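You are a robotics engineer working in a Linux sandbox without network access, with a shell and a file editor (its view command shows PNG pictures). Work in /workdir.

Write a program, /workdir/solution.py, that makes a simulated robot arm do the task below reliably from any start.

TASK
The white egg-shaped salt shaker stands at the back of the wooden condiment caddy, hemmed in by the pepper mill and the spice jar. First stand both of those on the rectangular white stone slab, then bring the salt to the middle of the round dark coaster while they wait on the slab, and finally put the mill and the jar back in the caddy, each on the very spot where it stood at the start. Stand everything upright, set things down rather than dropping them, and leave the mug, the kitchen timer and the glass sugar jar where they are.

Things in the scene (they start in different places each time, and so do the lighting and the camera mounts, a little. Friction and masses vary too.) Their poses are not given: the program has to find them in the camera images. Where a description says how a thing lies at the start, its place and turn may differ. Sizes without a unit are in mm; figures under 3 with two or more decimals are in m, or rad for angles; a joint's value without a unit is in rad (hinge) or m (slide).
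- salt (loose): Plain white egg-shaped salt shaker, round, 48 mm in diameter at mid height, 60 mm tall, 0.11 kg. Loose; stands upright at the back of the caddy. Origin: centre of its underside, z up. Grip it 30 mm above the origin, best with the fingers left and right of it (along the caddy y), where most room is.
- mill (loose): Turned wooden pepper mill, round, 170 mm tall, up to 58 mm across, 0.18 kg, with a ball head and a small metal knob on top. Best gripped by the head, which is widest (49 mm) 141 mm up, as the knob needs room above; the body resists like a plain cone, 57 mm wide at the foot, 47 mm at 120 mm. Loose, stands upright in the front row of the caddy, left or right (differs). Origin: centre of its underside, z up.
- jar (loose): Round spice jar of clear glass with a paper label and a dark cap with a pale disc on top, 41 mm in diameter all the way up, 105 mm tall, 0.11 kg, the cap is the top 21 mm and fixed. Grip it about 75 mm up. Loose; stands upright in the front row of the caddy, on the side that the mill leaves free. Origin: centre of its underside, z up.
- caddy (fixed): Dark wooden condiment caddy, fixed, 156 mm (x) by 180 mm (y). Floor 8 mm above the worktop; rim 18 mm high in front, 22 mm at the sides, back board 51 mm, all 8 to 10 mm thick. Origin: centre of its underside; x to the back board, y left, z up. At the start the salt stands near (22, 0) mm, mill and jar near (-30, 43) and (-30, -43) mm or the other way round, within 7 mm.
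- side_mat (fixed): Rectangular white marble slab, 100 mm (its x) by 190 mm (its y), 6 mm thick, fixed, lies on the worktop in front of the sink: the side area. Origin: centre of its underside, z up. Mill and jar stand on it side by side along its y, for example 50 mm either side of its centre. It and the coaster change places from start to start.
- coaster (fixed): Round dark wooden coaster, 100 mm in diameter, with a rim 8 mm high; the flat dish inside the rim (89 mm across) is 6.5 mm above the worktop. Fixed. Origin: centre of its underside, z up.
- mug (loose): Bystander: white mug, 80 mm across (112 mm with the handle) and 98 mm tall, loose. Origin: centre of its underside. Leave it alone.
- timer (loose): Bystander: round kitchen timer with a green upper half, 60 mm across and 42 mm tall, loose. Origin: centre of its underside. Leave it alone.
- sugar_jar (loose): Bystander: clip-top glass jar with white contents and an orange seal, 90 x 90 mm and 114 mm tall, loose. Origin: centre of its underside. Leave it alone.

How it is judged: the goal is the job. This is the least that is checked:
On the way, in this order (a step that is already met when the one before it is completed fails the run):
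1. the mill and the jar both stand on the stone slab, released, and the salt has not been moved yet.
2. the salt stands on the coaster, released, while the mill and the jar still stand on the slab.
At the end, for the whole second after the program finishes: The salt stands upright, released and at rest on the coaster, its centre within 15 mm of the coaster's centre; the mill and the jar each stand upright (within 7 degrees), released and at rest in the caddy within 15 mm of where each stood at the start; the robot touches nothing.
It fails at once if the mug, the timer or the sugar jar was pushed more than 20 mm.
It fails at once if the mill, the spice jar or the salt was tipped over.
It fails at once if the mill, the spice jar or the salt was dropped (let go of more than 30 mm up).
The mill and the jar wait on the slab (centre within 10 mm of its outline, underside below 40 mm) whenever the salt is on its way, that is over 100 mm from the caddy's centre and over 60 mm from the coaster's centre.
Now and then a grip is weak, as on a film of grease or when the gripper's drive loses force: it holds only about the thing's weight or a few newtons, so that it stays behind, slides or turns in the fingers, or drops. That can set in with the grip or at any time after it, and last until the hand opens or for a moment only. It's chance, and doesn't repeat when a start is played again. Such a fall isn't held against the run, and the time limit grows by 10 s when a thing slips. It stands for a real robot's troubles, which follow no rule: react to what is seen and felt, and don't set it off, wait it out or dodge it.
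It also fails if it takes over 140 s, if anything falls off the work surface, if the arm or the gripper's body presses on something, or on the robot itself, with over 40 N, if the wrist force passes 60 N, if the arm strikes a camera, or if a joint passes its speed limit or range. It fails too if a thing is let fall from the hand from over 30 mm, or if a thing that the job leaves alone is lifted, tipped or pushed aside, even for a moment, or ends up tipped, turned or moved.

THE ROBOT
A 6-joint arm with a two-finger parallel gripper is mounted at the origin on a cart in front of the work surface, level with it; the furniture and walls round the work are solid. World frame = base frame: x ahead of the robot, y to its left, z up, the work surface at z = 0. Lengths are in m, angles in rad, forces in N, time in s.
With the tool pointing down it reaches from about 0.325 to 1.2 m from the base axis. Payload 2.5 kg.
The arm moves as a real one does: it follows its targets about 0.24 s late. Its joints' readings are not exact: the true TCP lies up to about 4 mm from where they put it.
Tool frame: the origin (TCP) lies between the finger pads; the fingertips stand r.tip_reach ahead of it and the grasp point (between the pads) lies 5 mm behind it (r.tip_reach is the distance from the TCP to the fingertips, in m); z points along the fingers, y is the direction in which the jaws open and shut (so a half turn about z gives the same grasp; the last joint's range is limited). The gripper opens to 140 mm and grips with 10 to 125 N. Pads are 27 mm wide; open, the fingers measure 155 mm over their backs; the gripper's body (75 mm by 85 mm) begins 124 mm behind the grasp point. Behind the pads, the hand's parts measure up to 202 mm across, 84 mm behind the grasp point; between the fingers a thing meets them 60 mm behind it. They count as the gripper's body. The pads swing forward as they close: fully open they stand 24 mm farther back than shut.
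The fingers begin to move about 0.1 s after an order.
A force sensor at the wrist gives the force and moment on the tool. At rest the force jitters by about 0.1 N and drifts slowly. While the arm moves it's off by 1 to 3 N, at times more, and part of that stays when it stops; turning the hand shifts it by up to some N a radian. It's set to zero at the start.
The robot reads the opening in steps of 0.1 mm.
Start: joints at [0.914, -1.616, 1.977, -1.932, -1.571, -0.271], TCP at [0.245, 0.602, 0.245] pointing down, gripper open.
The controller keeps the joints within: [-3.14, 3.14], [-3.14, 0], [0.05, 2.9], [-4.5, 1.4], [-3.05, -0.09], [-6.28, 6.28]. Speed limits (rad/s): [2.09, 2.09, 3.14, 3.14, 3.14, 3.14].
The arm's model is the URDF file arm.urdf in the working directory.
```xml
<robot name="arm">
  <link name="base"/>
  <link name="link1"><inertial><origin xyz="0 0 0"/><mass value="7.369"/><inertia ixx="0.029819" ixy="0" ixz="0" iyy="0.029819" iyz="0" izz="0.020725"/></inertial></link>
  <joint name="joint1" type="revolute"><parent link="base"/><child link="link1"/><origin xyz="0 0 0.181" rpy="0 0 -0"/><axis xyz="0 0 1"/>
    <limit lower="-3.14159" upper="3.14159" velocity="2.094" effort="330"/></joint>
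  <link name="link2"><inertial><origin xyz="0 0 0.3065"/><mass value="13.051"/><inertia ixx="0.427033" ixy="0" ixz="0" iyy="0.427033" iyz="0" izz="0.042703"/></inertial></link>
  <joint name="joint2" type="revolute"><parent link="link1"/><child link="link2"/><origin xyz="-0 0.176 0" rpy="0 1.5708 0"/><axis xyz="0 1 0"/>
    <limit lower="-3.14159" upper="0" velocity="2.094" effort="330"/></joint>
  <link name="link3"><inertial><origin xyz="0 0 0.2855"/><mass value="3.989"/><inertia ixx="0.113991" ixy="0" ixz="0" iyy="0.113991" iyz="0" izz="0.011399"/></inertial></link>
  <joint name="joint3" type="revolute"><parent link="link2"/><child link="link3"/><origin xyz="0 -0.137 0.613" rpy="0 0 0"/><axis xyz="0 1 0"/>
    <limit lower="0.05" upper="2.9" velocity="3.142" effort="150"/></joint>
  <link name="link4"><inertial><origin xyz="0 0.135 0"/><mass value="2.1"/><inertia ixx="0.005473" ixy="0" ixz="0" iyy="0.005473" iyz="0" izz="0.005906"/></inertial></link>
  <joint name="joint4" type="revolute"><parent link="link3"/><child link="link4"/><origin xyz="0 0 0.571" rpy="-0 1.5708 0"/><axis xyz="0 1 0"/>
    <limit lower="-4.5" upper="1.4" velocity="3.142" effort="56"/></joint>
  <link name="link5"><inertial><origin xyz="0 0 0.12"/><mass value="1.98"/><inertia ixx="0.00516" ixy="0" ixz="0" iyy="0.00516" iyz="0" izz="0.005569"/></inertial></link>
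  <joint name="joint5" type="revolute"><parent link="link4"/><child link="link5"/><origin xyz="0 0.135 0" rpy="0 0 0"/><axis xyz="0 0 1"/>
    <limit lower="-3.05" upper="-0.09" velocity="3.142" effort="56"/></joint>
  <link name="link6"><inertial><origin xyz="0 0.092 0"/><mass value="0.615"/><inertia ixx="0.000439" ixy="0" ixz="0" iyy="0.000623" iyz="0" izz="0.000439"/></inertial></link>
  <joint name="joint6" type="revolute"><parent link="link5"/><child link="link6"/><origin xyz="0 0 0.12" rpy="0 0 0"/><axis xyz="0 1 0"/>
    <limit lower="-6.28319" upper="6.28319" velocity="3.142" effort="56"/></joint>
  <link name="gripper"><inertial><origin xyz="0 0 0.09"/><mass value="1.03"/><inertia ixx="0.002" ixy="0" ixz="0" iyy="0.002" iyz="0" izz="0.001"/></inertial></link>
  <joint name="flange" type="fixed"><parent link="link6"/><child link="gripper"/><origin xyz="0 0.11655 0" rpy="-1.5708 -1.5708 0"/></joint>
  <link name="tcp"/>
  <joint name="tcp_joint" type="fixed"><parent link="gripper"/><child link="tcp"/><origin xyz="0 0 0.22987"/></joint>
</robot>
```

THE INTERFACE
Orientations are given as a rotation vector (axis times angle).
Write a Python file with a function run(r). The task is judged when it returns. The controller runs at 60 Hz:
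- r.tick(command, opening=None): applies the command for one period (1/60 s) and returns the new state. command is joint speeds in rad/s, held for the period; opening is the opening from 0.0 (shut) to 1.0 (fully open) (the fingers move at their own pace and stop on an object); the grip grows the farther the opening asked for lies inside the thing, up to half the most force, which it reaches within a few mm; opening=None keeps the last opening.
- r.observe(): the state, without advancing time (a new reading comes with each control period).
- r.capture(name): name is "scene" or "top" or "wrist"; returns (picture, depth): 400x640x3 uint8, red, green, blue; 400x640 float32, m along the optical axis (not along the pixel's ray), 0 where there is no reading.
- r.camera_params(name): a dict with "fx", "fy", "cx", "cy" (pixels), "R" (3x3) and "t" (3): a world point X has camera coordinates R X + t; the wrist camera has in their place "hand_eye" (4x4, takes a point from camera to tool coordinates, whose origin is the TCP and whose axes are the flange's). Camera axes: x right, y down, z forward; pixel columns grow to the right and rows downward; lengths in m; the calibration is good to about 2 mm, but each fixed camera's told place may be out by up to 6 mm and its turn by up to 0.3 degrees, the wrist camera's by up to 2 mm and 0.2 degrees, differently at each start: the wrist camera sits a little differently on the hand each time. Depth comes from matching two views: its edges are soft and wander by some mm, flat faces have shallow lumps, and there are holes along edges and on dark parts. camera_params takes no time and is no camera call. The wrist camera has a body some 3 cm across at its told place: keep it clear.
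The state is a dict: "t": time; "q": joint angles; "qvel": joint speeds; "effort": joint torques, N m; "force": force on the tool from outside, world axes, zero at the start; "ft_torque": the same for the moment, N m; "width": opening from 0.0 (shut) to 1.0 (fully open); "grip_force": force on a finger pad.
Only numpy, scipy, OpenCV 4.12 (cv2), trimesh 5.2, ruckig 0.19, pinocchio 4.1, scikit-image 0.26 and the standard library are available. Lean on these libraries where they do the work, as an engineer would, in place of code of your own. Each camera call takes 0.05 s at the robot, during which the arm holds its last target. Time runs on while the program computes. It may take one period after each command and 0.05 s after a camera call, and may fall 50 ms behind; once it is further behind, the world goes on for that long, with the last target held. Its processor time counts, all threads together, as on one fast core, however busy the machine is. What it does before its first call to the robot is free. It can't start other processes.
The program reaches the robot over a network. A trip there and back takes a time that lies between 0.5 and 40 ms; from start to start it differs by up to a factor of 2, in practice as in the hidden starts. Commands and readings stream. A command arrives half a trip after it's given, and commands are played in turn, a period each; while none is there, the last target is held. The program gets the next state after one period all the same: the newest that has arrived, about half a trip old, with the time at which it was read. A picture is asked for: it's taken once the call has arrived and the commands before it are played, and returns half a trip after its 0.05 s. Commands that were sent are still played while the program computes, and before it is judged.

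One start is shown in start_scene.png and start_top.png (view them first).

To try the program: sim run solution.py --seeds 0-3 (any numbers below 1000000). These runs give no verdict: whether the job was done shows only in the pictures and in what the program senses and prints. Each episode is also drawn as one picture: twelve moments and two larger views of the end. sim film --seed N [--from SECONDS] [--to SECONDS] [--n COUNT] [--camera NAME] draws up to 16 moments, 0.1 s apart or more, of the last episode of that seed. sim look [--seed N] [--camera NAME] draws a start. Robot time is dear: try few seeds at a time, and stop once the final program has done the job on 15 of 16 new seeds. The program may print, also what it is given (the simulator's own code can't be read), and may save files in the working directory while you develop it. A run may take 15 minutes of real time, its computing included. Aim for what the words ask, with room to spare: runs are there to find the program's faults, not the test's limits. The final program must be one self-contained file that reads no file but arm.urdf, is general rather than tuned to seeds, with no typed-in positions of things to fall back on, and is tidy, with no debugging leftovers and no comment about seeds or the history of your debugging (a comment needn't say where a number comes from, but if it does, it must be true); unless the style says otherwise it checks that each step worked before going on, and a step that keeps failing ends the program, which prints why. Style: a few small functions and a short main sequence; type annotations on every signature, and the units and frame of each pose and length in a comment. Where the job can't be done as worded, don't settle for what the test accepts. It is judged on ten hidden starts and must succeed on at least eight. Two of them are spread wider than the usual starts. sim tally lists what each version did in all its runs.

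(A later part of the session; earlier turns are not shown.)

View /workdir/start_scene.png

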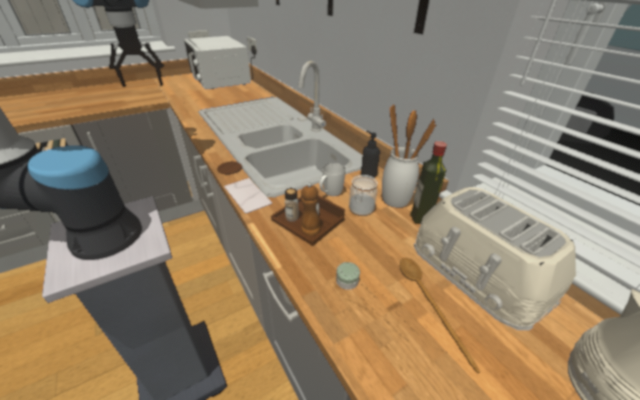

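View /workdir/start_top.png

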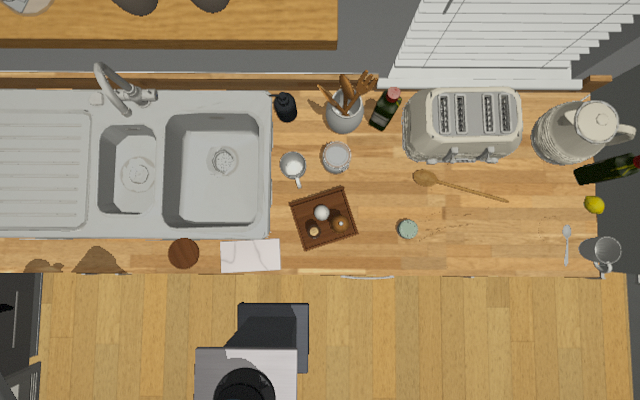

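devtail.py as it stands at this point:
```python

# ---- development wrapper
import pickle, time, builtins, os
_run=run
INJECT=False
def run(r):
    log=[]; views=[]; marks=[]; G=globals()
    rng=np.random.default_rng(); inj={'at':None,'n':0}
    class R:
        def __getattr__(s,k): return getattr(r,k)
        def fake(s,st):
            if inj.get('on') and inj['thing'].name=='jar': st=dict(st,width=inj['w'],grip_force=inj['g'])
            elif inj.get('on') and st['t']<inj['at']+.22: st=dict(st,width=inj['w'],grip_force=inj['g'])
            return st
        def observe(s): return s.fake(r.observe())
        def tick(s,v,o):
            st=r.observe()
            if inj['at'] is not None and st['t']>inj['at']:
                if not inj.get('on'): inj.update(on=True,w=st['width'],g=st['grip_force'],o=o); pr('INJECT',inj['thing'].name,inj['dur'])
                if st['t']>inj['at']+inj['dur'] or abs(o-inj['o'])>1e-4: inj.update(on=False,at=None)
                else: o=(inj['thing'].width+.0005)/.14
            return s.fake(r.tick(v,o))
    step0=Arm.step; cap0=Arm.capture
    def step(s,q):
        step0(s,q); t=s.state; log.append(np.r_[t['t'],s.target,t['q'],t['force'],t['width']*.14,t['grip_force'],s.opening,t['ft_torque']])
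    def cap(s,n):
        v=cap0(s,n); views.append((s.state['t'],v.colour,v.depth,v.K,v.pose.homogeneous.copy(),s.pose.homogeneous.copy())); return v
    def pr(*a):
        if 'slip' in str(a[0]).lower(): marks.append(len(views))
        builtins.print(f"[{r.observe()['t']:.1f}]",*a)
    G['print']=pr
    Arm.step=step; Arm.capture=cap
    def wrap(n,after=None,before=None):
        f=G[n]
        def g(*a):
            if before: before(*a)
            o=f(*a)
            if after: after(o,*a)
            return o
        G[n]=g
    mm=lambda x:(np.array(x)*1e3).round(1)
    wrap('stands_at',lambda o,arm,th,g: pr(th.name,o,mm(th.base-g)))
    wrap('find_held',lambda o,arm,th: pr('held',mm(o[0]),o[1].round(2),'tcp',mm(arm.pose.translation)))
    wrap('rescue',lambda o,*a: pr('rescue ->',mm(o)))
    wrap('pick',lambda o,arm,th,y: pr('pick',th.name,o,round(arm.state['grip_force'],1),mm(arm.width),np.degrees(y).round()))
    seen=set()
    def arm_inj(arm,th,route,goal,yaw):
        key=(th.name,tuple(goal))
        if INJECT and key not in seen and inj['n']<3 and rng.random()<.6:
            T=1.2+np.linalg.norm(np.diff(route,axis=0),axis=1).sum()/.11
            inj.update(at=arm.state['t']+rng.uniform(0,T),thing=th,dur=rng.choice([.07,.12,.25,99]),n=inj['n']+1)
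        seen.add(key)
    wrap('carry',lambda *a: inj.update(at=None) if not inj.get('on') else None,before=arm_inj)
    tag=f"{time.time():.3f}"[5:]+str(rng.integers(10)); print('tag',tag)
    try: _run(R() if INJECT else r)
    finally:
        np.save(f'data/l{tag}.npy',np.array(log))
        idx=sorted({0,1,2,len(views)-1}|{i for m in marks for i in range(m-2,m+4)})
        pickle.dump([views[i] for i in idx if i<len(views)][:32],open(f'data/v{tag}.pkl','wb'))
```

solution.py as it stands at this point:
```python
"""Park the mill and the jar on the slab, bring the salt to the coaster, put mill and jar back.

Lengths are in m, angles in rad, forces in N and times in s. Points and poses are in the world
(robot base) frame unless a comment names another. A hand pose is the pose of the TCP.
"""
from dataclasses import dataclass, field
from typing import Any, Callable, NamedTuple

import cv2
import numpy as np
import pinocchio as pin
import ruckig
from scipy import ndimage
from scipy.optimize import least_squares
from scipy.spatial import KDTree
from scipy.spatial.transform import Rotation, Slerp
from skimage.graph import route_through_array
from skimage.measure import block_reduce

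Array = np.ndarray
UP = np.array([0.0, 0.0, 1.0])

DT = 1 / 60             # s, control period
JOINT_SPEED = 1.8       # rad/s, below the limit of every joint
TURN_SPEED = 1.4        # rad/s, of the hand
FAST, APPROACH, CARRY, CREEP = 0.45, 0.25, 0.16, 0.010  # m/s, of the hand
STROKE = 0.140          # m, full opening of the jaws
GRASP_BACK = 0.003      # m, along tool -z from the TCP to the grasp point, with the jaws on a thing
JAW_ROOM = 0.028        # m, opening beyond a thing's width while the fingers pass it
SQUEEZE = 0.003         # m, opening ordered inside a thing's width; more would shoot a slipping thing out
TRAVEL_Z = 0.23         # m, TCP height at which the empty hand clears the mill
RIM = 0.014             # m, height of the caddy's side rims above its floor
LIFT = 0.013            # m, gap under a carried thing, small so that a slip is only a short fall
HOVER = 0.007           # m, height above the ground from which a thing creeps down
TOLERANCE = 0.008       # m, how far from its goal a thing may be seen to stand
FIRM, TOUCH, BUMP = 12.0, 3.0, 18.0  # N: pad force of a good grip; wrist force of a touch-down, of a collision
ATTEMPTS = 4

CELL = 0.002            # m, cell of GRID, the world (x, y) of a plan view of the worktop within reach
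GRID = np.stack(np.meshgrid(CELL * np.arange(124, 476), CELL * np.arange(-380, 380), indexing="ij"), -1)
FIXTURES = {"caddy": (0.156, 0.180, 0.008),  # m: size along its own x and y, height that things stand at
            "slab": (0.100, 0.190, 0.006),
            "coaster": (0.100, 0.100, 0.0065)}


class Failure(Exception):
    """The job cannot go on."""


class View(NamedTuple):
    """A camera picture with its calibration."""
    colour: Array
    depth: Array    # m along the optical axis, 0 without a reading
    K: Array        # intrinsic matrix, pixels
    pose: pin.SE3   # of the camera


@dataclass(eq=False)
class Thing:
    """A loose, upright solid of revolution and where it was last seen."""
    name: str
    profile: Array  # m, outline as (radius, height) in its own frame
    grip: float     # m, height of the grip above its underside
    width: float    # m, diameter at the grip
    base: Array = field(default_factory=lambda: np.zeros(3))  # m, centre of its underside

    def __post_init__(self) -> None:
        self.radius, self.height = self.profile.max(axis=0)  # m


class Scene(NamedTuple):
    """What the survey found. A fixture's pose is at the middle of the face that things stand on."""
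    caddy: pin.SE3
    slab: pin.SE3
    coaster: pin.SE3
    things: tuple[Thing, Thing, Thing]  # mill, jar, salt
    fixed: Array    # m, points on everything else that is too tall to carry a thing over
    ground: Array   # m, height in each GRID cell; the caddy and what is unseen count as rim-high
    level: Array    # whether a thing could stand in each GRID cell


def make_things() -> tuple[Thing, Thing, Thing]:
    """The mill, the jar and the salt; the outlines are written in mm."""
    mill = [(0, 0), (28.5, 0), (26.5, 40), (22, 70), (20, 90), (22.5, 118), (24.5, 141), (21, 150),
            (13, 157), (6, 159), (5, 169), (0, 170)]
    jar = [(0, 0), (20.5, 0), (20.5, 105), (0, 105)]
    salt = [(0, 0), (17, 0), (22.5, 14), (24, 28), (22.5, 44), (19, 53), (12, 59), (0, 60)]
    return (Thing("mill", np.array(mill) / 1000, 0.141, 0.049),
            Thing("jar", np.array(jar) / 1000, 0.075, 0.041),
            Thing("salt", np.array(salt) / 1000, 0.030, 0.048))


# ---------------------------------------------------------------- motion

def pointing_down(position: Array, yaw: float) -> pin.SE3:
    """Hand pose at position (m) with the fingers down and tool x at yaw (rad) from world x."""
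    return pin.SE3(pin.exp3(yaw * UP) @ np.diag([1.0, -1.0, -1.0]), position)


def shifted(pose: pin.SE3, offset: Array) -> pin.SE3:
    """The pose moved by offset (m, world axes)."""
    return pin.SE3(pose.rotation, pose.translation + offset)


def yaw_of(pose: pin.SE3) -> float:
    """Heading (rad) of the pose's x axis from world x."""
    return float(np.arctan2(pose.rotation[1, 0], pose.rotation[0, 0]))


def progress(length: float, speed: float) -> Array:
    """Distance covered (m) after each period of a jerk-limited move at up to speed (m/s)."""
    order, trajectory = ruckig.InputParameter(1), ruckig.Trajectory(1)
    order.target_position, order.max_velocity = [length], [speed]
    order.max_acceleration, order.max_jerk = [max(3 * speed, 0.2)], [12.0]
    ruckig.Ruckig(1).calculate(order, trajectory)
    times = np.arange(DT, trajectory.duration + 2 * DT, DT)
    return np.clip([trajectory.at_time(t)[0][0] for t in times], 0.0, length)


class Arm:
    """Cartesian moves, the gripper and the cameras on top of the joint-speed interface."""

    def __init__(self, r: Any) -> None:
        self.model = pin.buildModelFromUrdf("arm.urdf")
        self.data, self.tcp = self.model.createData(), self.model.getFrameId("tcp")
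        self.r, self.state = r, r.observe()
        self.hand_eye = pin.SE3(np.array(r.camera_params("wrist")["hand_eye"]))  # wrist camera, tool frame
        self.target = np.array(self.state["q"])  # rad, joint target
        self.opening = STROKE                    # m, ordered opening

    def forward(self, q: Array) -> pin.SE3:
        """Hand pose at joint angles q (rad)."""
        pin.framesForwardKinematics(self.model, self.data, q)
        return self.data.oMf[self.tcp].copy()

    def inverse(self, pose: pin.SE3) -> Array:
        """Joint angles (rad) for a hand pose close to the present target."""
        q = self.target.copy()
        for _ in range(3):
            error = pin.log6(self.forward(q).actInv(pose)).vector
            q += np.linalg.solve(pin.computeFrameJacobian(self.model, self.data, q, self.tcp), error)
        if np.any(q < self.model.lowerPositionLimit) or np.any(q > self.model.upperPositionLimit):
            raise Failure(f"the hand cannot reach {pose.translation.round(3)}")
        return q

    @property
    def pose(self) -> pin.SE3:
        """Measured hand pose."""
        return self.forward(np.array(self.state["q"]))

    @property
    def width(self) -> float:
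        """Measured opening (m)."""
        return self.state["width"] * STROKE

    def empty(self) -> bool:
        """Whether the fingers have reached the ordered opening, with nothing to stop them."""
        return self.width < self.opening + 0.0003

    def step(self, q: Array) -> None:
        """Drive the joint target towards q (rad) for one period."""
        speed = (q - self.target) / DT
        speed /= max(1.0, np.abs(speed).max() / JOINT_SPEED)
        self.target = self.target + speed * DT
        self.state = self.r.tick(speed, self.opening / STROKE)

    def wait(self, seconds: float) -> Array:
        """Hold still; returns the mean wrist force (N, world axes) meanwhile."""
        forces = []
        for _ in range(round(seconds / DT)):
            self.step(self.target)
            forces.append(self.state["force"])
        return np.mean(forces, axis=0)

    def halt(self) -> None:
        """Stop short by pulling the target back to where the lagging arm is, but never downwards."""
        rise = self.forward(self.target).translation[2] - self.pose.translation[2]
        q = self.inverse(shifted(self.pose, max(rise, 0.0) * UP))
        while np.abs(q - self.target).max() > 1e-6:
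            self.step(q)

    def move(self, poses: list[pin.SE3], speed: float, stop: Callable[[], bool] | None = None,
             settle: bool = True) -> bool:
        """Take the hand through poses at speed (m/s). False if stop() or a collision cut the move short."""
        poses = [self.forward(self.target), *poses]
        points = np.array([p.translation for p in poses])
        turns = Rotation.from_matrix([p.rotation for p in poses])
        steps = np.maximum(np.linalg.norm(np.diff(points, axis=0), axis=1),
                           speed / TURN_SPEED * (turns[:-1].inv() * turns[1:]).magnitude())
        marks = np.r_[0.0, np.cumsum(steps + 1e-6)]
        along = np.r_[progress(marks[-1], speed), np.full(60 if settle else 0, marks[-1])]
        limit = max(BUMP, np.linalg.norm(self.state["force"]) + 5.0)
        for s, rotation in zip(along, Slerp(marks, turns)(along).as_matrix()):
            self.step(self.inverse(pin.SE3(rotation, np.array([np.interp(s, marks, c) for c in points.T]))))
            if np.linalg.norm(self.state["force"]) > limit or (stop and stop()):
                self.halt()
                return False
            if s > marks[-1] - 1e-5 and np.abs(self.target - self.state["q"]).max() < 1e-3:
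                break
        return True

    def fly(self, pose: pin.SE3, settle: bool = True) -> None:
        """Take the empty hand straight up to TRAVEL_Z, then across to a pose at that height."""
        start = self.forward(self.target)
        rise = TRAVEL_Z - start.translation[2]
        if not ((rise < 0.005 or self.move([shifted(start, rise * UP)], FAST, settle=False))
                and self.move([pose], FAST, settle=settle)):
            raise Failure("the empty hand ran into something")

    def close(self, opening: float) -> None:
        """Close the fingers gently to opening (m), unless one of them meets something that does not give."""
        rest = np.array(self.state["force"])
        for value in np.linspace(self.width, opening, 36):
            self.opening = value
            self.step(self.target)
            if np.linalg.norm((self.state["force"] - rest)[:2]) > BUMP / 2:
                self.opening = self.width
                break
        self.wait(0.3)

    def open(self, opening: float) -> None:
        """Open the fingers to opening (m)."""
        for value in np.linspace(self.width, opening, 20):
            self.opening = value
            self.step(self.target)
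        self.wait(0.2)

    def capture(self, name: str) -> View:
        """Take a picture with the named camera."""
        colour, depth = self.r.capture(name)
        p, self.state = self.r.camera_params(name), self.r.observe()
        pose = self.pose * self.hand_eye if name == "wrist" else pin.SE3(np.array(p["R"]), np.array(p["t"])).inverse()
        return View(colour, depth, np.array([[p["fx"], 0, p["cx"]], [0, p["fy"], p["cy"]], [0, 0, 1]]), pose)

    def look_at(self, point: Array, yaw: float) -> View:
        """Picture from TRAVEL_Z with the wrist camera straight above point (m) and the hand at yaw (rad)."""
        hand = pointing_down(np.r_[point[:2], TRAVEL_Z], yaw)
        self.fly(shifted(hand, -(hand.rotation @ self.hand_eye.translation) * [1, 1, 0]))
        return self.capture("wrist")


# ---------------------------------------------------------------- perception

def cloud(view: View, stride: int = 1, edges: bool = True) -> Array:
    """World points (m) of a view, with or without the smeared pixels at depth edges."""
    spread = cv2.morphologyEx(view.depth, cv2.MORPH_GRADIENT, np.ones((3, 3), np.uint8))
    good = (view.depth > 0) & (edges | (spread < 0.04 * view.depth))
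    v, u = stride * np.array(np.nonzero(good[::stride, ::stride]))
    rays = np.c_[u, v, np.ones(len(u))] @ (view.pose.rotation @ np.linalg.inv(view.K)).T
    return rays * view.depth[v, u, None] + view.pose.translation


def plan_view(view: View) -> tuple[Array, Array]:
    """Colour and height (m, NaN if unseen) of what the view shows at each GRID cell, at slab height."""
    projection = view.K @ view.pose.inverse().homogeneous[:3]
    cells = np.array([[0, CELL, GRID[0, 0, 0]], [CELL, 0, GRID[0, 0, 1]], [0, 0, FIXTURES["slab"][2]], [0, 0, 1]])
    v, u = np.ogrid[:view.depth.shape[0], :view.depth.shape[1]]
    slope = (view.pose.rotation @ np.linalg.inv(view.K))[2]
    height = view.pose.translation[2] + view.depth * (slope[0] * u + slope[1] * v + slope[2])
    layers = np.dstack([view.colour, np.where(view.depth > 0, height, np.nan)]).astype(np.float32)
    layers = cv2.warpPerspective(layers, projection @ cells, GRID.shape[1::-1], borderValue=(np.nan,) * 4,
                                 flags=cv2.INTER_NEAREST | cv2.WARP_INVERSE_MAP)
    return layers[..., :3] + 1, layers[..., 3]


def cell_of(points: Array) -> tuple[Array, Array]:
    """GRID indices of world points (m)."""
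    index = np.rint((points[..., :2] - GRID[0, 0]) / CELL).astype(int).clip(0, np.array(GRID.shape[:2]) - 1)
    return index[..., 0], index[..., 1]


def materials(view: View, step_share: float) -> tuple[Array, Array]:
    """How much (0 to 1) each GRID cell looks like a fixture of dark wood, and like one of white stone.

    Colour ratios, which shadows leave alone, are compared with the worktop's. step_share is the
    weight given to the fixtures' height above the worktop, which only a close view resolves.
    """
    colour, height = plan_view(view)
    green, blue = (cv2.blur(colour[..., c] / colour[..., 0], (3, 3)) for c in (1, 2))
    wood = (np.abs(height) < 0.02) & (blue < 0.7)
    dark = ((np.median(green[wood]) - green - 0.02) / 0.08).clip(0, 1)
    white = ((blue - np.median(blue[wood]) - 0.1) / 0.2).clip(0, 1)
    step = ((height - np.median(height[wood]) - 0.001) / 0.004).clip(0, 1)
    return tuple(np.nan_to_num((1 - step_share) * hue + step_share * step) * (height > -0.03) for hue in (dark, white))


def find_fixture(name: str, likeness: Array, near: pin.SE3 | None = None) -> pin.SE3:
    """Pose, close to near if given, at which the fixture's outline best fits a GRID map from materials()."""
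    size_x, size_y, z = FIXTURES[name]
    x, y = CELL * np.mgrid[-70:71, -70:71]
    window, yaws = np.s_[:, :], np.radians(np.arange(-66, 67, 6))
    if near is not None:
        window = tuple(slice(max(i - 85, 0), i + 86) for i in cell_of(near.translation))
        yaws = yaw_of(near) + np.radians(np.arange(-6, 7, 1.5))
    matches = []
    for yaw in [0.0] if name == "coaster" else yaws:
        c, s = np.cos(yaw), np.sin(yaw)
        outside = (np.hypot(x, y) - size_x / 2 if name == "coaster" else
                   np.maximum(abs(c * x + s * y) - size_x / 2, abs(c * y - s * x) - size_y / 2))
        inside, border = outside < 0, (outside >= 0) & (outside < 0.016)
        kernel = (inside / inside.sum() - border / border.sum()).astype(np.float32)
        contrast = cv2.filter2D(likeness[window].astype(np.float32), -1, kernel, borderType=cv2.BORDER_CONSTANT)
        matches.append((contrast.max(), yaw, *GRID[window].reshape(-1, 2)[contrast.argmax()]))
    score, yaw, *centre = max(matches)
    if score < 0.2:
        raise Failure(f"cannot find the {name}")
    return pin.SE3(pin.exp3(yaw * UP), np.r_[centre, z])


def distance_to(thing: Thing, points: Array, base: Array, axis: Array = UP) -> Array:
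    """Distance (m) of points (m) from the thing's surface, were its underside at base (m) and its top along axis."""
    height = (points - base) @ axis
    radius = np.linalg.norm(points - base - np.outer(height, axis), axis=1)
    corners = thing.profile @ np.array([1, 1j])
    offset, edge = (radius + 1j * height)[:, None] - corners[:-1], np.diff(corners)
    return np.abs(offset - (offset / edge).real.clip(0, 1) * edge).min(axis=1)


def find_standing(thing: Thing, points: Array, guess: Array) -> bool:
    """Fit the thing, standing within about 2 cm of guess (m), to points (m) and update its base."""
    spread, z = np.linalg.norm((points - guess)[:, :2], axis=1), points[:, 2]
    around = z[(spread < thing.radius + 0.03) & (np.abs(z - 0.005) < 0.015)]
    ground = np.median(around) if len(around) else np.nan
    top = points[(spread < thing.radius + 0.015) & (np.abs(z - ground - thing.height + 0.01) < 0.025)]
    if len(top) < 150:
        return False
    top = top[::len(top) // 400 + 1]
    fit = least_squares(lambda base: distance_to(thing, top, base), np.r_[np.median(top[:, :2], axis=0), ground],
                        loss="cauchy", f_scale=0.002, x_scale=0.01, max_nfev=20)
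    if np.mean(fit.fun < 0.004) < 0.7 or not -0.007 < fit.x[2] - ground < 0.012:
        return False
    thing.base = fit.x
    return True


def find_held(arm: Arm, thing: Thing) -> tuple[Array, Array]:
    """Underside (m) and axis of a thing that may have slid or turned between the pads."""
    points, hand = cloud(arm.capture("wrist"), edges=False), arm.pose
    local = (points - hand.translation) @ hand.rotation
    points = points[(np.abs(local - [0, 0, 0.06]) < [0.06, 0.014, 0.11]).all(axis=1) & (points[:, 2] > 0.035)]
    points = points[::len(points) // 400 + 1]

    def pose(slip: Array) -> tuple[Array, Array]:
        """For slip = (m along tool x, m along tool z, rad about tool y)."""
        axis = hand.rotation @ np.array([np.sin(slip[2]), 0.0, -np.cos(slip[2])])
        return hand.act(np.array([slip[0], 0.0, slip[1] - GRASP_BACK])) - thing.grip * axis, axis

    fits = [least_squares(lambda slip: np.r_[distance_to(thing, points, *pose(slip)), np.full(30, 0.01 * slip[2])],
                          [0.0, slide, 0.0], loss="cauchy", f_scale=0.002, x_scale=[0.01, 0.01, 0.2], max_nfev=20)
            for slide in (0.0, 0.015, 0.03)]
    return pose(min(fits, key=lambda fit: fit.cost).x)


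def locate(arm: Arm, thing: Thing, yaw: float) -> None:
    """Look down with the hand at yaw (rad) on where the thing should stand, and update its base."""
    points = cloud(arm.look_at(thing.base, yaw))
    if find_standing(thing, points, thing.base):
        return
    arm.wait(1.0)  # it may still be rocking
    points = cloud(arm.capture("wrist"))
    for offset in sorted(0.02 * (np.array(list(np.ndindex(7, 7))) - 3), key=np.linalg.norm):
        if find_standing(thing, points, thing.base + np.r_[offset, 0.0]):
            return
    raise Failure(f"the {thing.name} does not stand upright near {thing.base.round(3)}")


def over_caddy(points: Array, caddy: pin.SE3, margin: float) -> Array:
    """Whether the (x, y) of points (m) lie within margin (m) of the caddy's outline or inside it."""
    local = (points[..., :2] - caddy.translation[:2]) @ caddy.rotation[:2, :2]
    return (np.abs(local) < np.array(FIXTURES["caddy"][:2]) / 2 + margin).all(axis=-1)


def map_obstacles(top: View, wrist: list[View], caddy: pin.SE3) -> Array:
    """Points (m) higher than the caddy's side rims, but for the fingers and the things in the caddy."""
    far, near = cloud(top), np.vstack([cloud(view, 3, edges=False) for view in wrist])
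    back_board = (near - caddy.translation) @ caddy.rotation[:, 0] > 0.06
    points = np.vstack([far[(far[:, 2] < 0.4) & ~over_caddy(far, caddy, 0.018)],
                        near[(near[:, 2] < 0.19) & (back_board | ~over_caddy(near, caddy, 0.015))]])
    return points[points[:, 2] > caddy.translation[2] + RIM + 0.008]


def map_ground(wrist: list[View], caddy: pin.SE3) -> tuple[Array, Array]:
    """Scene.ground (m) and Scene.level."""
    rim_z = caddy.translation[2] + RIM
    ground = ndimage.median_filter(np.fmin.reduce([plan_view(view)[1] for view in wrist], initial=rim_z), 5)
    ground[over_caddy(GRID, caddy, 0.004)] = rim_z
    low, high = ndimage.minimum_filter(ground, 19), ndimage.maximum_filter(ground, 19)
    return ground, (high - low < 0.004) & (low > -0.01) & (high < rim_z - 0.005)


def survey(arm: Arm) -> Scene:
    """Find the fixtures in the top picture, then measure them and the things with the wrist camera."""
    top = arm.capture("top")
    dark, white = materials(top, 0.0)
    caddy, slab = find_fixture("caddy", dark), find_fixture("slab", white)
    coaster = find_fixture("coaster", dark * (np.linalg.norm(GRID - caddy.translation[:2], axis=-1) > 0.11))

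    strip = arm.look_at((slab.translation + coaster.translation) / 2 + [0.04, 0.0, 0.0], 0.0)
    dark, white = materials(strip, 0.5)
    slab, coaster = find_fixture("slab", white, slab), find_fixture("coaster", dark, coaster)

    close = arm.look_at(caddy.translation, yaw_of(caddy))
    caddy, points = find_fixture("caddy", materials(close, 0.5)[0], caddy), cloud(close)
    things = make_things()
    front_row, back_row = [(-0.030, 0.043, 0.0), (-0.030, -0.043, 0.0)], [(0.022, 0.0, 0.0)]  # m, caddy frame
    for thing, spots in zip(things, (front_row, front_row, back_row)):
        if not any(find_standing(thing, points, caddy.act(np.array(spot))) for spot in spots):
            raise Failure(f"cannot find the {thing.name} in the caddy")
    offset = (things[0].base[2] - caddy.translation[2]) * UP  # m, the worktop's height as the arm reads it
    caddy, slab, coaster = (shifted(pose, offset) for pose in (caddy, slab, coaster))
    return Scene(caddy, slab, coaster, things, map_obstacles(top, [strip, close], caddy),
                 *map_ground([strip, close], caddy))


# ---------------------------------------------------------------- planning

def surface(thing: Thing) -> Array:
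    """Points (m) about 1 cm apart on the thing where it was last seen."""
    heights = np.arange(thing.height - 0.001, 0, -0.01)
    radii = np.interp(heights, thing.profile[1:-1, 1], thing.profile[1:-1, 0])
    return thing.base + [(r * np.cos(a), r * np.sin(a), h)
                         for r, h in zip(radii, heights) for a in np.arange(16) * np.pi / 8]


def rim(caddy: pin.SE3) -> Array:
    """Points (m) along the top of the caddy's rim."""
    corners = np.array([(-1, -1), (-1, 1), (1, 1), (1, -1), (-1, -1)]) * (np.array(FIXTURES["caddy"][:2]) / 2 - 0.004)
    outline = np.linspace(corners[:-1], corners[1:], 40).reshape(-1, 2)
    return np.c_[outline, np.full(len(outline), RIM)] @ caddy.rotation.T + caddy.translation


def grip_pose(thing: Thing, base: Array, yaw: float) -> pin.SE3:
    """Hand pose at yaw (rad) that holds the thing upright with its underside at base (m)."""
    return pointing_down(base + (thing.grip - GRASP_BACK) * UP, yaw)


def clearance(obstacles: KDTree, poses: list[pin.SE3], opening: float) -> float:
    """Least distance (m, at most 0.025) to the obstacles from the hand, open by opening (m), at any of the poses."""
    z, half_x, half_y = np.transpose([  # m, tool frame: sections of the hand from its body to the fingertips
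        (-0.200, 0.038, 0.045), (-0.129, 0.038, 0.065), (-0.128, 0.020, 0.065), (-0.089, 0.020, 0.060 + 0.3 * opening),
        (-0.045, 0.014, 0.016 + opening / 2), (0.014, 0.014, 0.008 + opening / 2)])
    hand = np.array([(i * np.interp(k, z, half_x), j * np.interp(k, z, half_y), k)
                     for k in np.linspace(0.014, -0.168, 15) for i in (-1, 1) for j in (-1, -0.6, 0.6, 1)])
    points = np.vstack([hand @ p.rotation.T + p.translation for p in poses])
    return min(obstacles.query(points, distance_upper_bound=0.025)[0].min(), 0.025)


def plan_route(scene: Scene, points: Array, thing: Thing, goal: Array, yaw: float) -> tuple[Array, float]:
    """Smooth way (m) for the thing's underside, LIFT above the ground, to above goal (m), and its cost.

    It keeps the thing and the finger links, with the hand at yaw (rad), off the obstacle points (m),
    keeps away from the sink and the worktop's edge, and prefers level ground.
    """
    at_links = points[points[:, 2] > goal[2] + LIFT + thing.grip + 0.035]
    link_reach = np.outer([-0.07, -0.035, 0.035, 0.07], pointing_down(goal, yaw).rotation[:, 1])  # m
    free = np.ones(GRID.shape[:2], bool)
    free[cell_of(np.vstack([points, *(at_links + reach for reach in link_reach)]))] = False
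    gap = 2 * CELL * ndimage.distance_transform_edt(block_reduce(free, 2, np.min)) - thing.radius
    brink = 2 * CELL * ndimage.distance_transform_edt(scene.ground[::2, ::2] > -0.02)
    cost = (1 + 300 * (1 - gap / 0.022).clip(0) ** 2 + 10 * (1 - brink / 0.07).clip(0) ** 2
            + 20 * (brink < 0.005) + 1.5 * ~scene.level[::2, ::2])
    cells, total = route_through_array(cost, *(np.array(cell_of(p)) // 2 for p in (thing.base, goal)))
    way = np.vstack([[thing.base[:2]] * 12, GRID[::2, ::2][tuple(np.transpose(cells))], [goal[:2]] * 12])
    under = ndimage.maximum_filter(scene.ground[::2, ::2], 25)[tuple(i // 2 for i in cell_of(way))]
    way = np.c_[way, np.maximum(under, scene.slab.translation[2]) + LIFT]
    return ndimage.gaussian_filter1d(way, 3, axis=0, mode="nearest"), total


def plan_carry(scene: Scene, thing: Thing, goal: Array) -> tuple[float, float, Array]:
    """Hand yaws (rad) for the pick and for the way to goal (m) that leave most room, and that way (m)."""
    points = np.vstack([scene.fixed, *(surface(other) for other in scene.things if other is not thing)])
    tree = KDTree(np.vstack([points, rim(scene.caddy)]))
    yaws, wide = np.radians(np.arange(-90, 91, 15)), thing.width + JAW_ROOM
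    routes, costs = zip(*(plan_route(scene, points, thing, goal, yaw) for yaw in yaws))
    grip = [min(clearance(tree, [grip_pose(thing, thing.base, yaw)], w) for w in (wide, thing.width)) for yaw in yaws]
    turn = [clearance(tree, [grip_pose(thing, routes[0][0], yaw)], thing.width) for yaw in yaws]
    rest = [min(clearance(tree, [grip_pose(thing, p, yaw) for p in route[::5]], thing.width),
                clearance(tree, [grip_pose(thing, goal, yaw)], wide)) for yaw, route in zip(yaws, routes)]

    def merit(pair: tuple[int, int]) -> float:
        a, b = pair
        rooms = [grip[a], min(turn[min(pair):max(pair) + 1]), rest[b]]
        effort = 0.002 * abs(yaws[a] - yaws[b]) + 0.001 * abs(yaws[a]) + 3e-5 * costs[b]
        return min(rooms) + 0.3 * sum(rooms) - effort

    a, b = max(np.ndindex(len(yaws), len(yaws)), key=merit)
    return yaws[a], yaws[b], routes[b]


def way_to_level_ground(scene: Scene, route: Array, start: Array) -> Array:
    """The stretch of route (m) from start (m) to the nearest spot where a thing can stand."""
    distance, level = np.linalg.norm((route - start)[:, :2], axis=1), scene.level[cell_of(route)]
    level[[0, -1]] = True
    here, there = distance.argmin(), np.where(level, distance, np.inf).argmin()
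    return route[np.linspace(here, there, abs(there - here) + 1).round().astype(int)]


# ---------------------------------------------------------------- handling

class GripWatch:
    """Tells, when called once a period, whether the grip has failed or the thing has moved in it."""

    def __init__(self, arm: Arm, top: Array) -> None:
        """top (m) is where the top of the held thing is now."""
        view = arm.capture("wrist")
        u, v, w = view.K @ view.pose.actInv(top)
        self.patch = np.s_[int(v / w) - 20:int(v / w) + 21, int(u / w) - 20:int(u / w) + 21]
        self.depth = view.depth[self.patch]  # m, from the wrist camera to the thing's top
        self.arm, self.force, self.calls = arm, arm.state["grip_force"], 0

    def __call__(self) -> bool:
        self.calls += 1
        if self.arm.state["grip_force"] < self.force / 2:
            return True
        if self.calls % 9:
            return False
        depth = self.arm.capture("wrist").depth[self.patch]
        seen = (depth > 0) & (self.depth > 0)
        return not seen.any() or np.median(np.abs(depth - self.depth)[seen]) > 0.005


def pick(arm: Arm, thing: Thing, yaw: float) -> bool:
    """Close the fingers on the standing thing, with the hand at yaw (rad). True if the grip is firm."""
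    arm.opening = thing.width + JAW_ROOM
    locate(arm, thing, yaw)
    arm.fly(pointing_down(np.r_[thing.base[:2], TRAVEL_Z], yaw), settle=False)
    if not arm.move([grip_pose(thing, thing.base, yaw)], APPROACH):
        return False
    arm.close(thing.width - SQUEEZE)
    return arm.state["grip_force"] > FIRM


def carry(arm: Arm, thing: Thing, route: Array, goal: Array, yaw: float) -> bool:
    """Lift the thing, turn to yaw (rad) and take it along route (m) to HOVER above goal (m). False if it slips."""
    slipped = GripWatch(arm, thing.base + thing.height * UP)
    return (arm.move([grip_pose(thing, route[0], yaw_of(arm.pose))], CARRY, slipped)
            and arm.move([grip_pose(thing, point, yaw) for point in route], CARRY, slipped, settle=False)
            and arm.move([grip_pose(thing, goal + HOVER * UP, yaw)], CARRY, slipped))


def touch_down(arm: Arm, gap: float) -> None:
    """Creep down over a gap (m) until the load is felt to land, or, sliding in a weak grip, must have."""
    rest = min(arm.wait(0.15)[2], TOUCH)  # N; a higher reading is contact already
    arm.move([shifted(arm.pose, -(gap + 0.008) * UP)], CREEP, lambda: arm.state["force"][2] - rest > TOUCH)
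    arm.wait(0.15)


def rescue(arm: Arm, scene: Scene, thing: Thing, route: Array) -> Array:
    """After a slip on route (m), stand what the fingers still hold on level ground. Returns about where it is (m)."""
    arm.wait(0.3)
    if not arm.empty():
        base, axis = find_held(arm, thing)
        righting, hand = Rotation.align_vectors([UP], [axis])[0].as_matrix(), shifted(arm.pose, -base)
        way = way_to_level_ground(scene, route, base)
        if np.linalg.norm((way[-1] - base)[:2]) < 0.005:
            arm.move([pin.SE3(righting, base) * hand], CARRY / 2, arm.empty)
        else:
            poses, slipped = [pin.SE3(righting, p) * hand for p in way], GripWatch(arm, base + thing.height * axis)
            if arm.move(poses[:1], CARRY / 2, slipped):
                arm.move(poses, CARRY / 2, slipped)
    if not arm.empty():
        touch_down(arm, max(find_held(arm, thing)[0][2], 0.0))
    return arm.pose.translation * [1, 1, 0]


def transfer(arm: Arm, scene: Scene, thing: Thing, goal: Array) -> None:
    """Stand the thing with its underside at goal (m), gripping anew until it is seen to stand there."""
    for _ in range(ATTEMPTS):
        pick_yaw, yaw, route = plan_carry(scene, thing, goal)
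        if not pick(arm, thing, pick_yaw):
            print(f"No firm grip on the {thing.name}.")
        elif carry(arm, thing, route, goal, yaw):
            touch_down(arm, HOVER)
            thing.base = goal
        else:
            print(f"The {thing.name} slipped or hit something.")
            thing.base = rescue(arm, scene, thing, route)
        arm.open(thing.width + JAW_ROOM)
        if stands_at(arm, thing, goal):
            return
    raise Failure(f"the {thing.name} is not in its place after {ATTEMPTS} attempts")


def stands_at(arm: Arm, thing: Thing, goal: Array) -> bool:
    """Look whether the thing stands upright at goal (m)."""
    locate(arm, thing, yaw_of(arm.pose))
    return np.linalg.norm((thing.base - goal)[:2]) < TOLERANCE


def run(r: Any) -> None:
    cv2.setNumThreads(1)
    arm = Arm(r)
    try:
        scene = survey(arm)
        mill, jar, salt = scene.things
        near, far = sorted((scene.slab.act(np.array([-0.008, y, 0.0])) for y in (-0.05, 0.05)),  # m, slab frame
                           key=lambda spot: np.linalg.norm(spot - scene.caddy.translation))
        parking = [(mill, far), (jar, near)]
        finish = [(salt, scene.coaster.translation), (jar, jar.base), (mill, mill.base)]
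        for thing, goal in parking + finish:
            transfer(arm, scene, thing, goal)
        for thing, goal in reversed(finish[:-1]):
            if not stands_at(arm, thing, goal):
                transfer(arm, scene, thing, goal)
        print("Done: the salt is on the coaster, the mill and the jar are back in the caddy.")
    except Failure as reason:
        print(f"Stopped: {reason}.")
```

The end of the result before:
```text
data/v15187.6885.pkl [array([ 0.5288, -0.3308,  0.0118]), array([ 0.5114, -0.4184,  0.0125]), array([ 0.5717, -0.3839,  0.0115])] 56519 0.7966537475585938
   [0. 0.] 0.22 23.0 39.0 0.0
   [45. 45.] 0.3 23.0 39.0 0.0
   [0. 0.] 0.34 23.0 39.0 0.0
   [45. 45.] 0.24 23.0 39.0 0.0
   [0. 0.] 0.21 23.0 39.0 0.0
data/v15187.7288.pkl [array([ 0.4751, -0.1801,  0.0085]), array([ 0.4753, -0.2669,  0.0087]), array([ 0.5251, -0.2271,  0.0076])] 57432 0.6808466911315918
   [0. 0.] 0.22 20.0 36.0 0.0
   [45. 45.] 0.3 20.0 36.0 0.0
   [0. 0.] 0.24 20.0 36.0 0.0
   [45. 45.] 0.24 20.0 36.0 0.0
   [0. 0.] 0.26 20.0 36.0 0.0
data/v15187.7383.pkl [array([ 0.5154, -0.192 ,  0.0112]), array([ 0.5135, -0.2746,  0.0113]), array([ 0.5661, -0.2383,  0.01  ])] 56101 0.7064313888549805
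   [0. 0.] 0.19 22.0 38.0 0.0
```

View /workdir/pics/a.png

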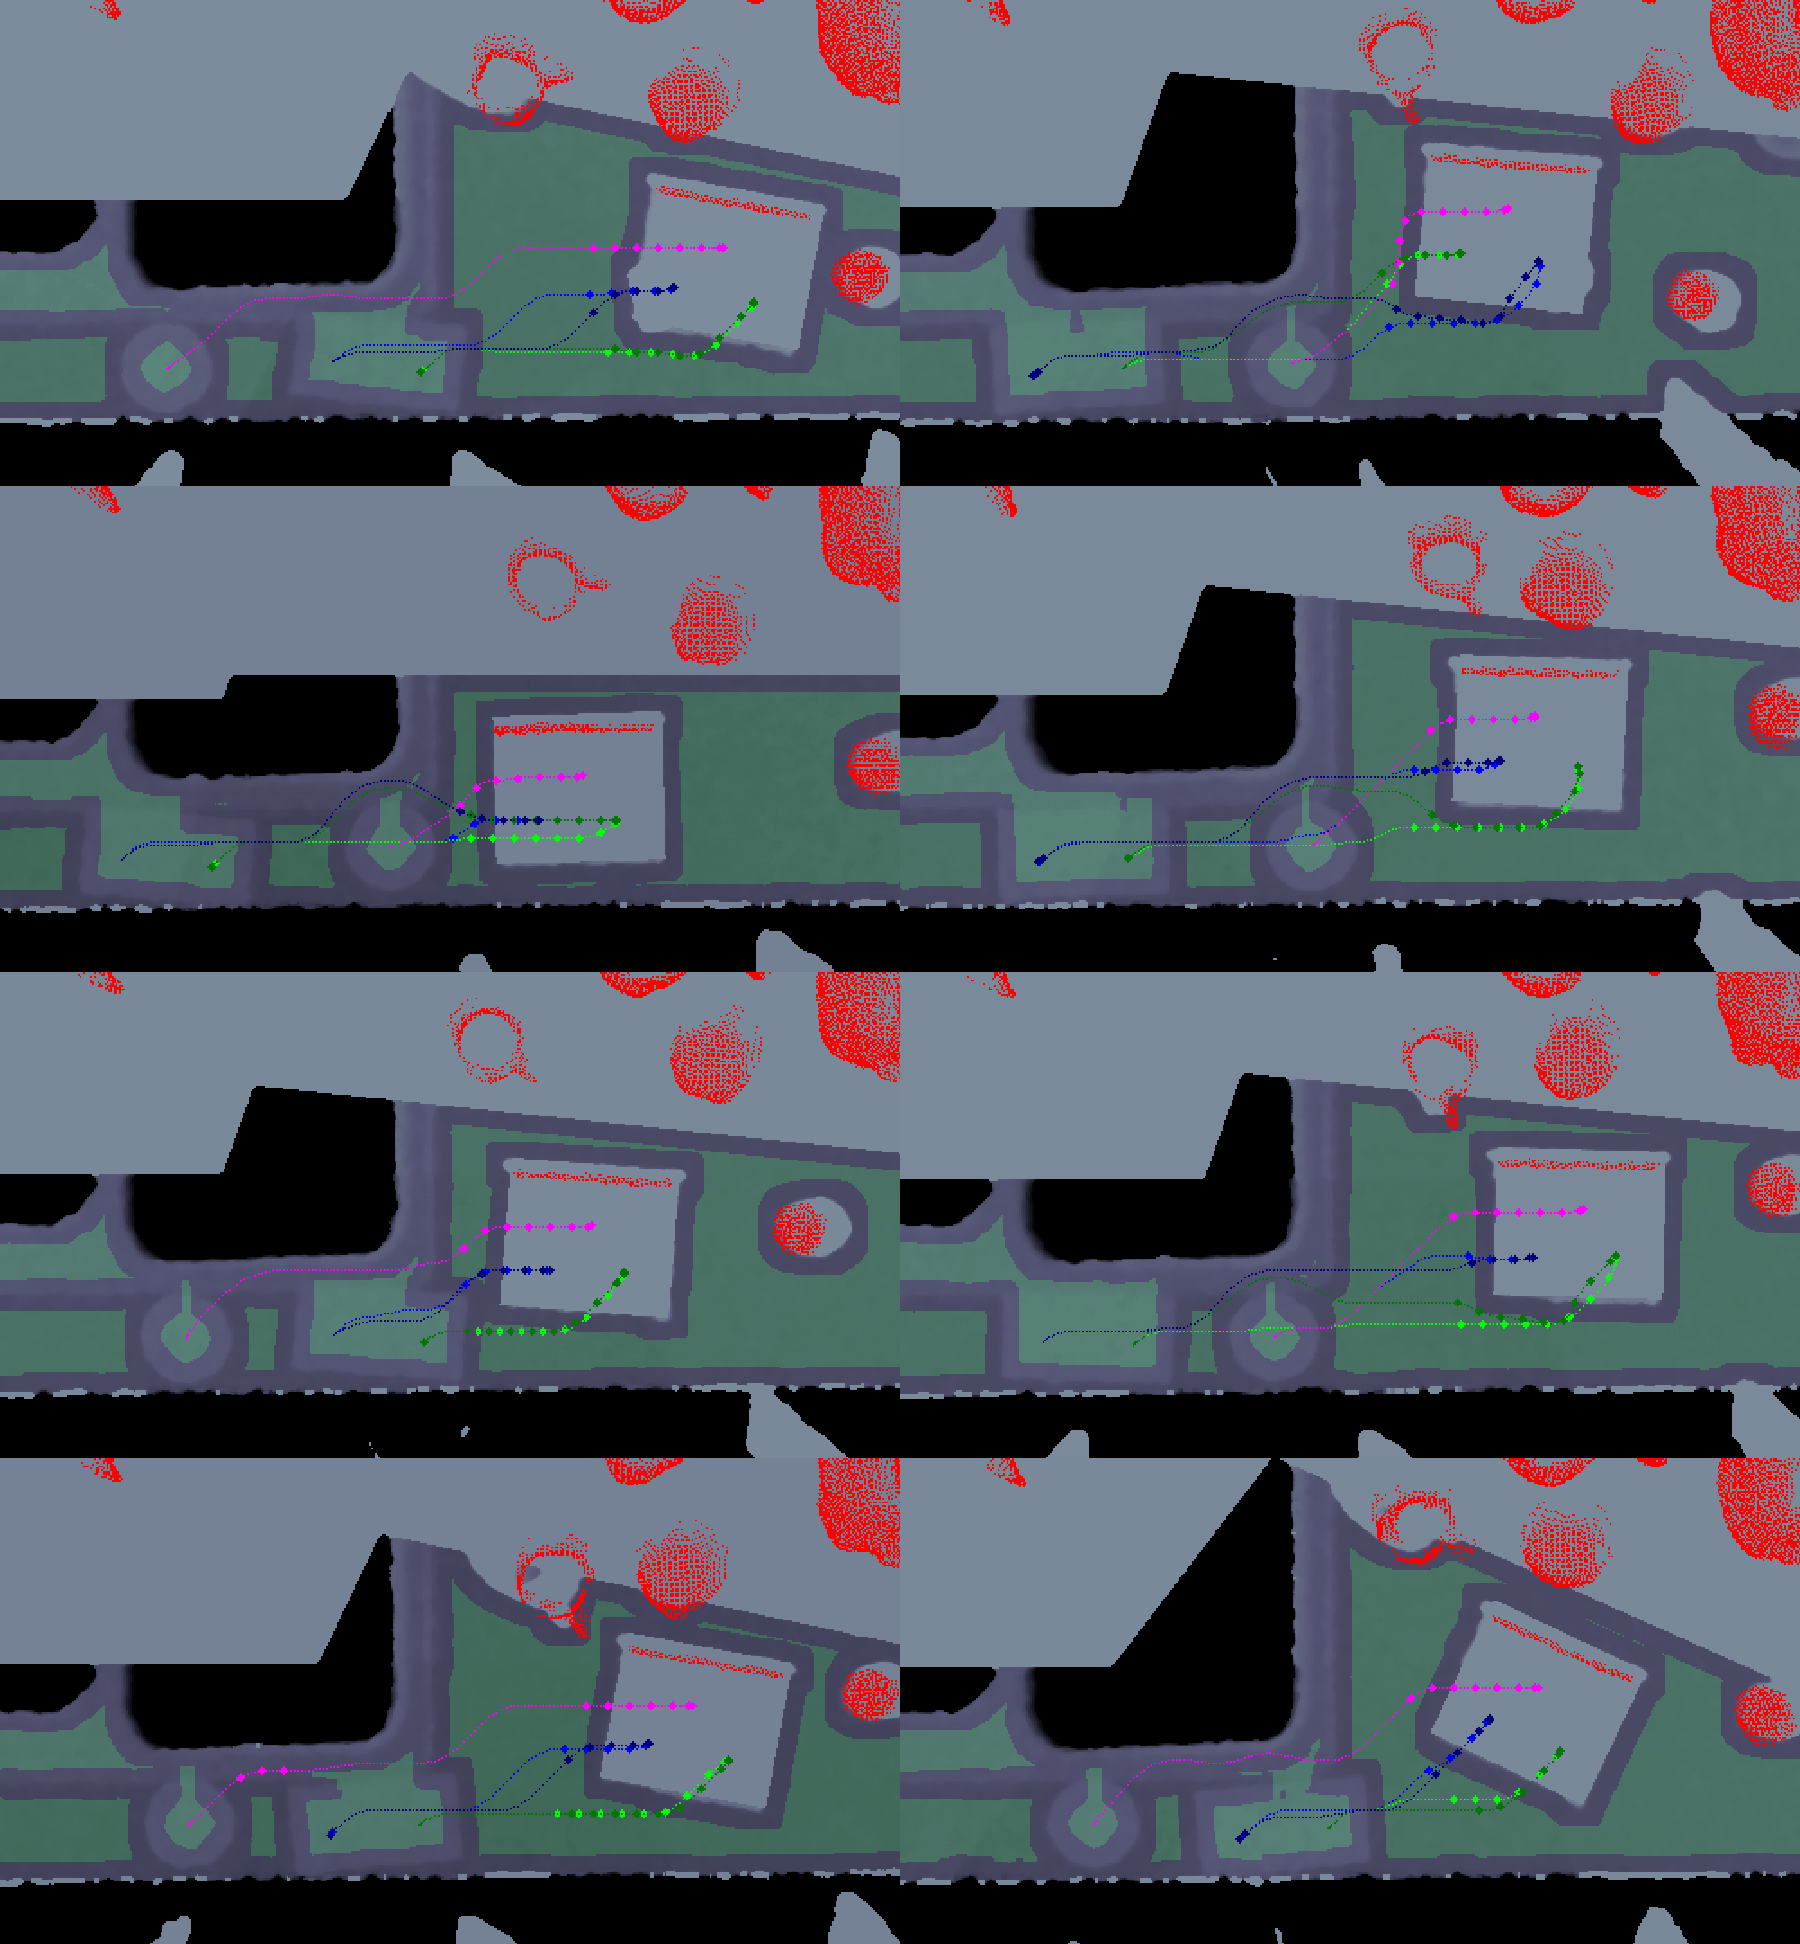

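```bash
cd /workdir; python - <<'E'
s=open('solution.py').read()
def rep(a,b):
    global s
    assert a in s,a
    s=s.replace(a,b)
rep('''    ground = ndimage.median_filter(np.fmin.reduce([plan_view(view)[1] for view in wrist], initial=rim_z), 5)
    ground[over_caddy(GRID, caddy, 0.004)] = rim_z
''','''    ground = np.fmin.reduce([plan_view(view)[1] for view in wrist], initial=rim_z)
    ground = ndimage.grey_opening(ndimage.median_filter(ground, 3), 7)  # closes the holes in the depth
    ground[over_caddy(GRID, caddy, 0.012)] = rim_z
''')
open('solution.py','w').write(s)
E
sed 's/^INJECT=False/INJECT=True/' devtail.py | cat solution.py - > inj.py; time sim run inj.py --seeds 15-18 | grep -v "pick .* True"
```

```text
seed 15: ran (126.4 s, 3.17 s of it while the program computed)
  peaks (forces smoothed over 0.04 s; joint_speed as a share of its limit): {'wrist_N': 18.27, 'joint_speed': 0.54}
  printed:
    [0.0] tag 15756.6087
    [15.0] INJECT mill 0.07
    [15.2] The mill slipped or hit something.
    [15.6] held [447.4 116.9   9.7] [ 0.01 -0.    1.  ] tcp [448.3 116.9 160.6]
    [18.1] held [446.7 135.9  22.2] [ 0.01 -0.    1.  ] tcp [446.7 135.9 173.2]
    [19.9] rescue -> [447.2 135.9   0. ]
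    [22.4] mill False [  15.4 -124.8   -0.4]
    [33.1] mill True [ 0.2  0.9 -0.3]
    [39.3] INJECT jar 0.07
    [39.4] The jar slipped or hit something.
    [39.8] held [ 530.7 -376.    14.6] [-0.01 -0.01  1.  ] tcp [ 528.5 -378.1   86.8]
    [40.4] held [ 530.8 -375.8   14.4] [-0. -0.  1.] tcp [ 528.8 -377.7   86.7]
    [41.3] rescue -> [ 529.2 -378.2    0. ]
    [43.8] jar False [  96.9 -533.4    1.8]
    [59.9] jar True [-2.   4.  -0.4]
    [76.0] salt True [-0.2  3.5 -0.4]
    [82.0] INJECT jar 0.07
    [82.2] The jar slipped or hit something.
    [82.6] held [429.  164.6  22.5] [-0.01 -0.01  1.  ] tcp [428.6 164.2  94.4]
    [83.2] held [428.9 164.5  22.4] [0. 0. 1.] tcp [429.3 165.   94.3]
    [85.1] rescue -> [430.1 165.    0. ]
    [87.8] jar False [-107.   540.9   -2.3]
    [104.2] jar True [-3.4  1.4 -0.1]
    [121.9] mill True [-0.   0.5 -0.1]
    [123.1] jar True [-1.1  4.   0.1]
    [125.1] salt True [-0.3  3.7 -0.3]
    [125.1] Done: the salt is on the coaster, the mill and the jar are back in the caddy.
seed 16: ran (127.48 s, 3.67 s of it while the program computed)
  peaks (forces smoothed over 0.04 s; joint_speed as a share of its limit): {'wrist_N': 15.45, 'joint_speed': 0.55}
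  printed:
    [0.0] tag 15756.5867
    [12.9] INJECT mill 0.12
    [13.1] The mill slipped or hit something.
    [13.5] held [455.7 -94.1  18.9] [ 0.01 -0.    1.  ] tcp [457.1 -94.2 160.1]
    [15.5] held [456.9 -80.   22. ] [-0.01 -0.    1.  ] tcp [455.9 -80.  163. ]
    [17.4] rescue -> [456.4 -80.2   0. ]
    [19.8] mill False [ 3.28e+01 -1.23e+02 -1.00e-01]
    [30.8] mill True [-0.3  0.2 -0.4]
    [37.9] INJECT jar 0.07
    [38.2] The jar slipped or hit something.
    [38.6] held [ 521.9 -312.5   14. ] [-0.01  0.01  1.  ] tcp [ 522.6 -312.9  110. ]
    [39.3] held [ 522.1 -312.6   14. ] [-0.01  0.    1.  ] tcp [ 523.5 -313.4  109.9]
    [40.1] rescue -> [ 524.1 -313.8    0. ]
    [42.7] jar False [  87.7 -255.     2.1]
    [57.4] jar True [ 1.7 -0.5 -0.2]
    [67.2] INJECT salt 0.12
    [67.4] The salt slipped or hit something.
    [67.7] rescue -> [515.4 -70.3   0. ]
    [70.3] salt False [  74.1 -282.    -5.3]
    [75.1] The salt slipped or hit something.
    [75.4] held [517.8 -78.    6.9] [-0.01  0.    1.  ] tcp [515.8 -78.   33.9]
    [76.1] held [518.  -78.1   6.7] [-0.01  0.    1.  ] tcp [516.1 -78.1  34. ]
    [77.1] rescue -> [516.8 -78.4   0. ]
    [79.8] salt False [  75.9 -287.5   -6. ]
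    [93.5] salt True [0.5 3.2 0.2]
    [108.0] jar True [ 0.5  0.6 -0. ]
    [122.5] mill True [ 0.  -0.2  0.1]
    [123.8] jar True [-1.2 -0.7 -0.1]
    [126.1] salt True [-0.2  3.9  0.2]
    [126.1] Done: the salt is on the coaster, the mill and the jar are back in the caddy.
seed 17: ran (93.35 s, 3.23 s of it while the program computed)
  peaks (forces smoothed over 0.04 s; joint_speed as a share of its limit): {'wrist_N': 14.49, 'joint_speed': 0.55}
  printed:
    [0.0] tag 15756.6486
    [11.7] INJECT mill 0.25
    [12.0] The mill slipped or hit something.
    [12.3] rescue -> [ 531.  -146.5    0. ]
    [14.6] mill False [ 103.8 -406.4   -5.9]
    [29.1] mill True [-0.4 -0.   0.2]
    [37.3] INJECT jar 0.12
    [37.5] The jar slipped or hit something.
    [37.8] held [ 479.5 -319.    21.6] [-0.01 -0.01  1.  ] tcp [ 480.1 -318.5  110.6]
    [40.4] held [ 464.5 -296.7   38.4] [0. 0. 1.] tcp [ 466.4 -294.9  127.3]
    [44.5] rescue -> [ 466.5 -295.     0. ]
    [47.0] jar False [  30.  -462.1   -6. ]
    [63.9] jar True [0.7 1.9 0. ]
    [69.8] pick salt False 0.2 45.0 0.0
    [69.8] No firm grip on the salt.
    [72.5] salt False [ 142.  -246.7    0.8]
    [76.3] pick salt False 0.2 45.0 0.0
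    [76.3] No firm grip on the salt.
    [79.0] salt False [ 142.1 -246.3    1. ]
    [82.9] pick salt False 0.2 45.0 0.0
    [82.9] No firm grip on the salt.
    [85.6] salt False [ 142.1 -245.7    0.7]
    [89.3] pick salt False 0.3 45.0 0.0
    [89.3] No firm grip on the salt.
    [92.0] salt False [ 142.3 -244.6    0.9]
    [92.0] Stopped: the salt is not in its place after 4 attempts.
seed 18: ran (123.74 s, 3.02 s of it while the program computed)
  peaks (forces smoothed over 0.04 s; joint_speed as a share of its limit): {'wrist_N': 16.14, 'joint_speed': 0.58}
  printed:
    [0.0] tag 15756.7987
    [19.7] mill True [ 0.2 -0.5  0.4]
    [29.0] INJECT jar 0.25
    [29.3] The jar slipped or hit something.
    [29.6] held [447.7 -93.6  11.9] [-0.01 -0.01  1.  ] tcp [449.7 -91.6  97.5]
    [31.8] held [ 450.9 -103.5   30. ] [-0. -0.  1.] tcp [ 453.6 -100.9  115.5]
    [35.1] rescue -> [ 454.2 -101.7    0. ]
    [37.8] jar False [  14.5 -276.5   -6.1]
    [52.7] jar True [-0.7 -1.5  0.2]
    [67.2] salt True [0.2 0.7 0. ]
    [73.2] INJECT jar 0.25
    [73.5] The jar slipped or hit something.
    [73.8] held [435.3 170.5   8.8] [-0.01  0.01  1.  ] tcp [435.3 170.5  93.2]
    [74.5] held [434.8 171.1   9. ] [ 0.01 -0.01  1.  ] tcp [436.1 169.8  93.3]
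    [75.0] rescue -> [436.5 169.8   0. ]
    [77.5] jar False [-35.3 467.9  -2. ]
    [92.4] jar True [ 1.7  0.2 -0. ]
    [99.8] INJECT mill 0.07
    [100.0] The mill slipped or hit something.
    [100.4] held [442.8 190.7  21.2] [ 0.04 -0.    1.  ] tcp [448.  190.7 159.1]
    [101.3] held [447.9 192.   21.1] [-0. -0.  1.] tcp [448.1 192.  159.1]
    [103.1] rescue -> [448.7 192.    0. ]
    [105.5] mill False [-24.2 401.1  -1.7]
    [119.5] mill True [-0.2  0.4  0.4]
    [120.7] jar True [ 0.4 -1.9 -0.1]
    [122.4] salt True [0.  0.4 0. ]
    [122.4] Done: the salt is on the coaster, the mill and the jar are back in the caddy.
seed 15 drawn, picture: /workdir/pics/film_30_15.png
seed 16 drawn, picture: /workdir/pics/film_30_16.png
seed 17 drawn, picture: /workdir/pics/film_30_17.png
seed 18 drawn, picture: /workdir/pics/film_30_18.png
4 run

real	3m42.007s
user	0m0.027s
sys	0m0.000s
```

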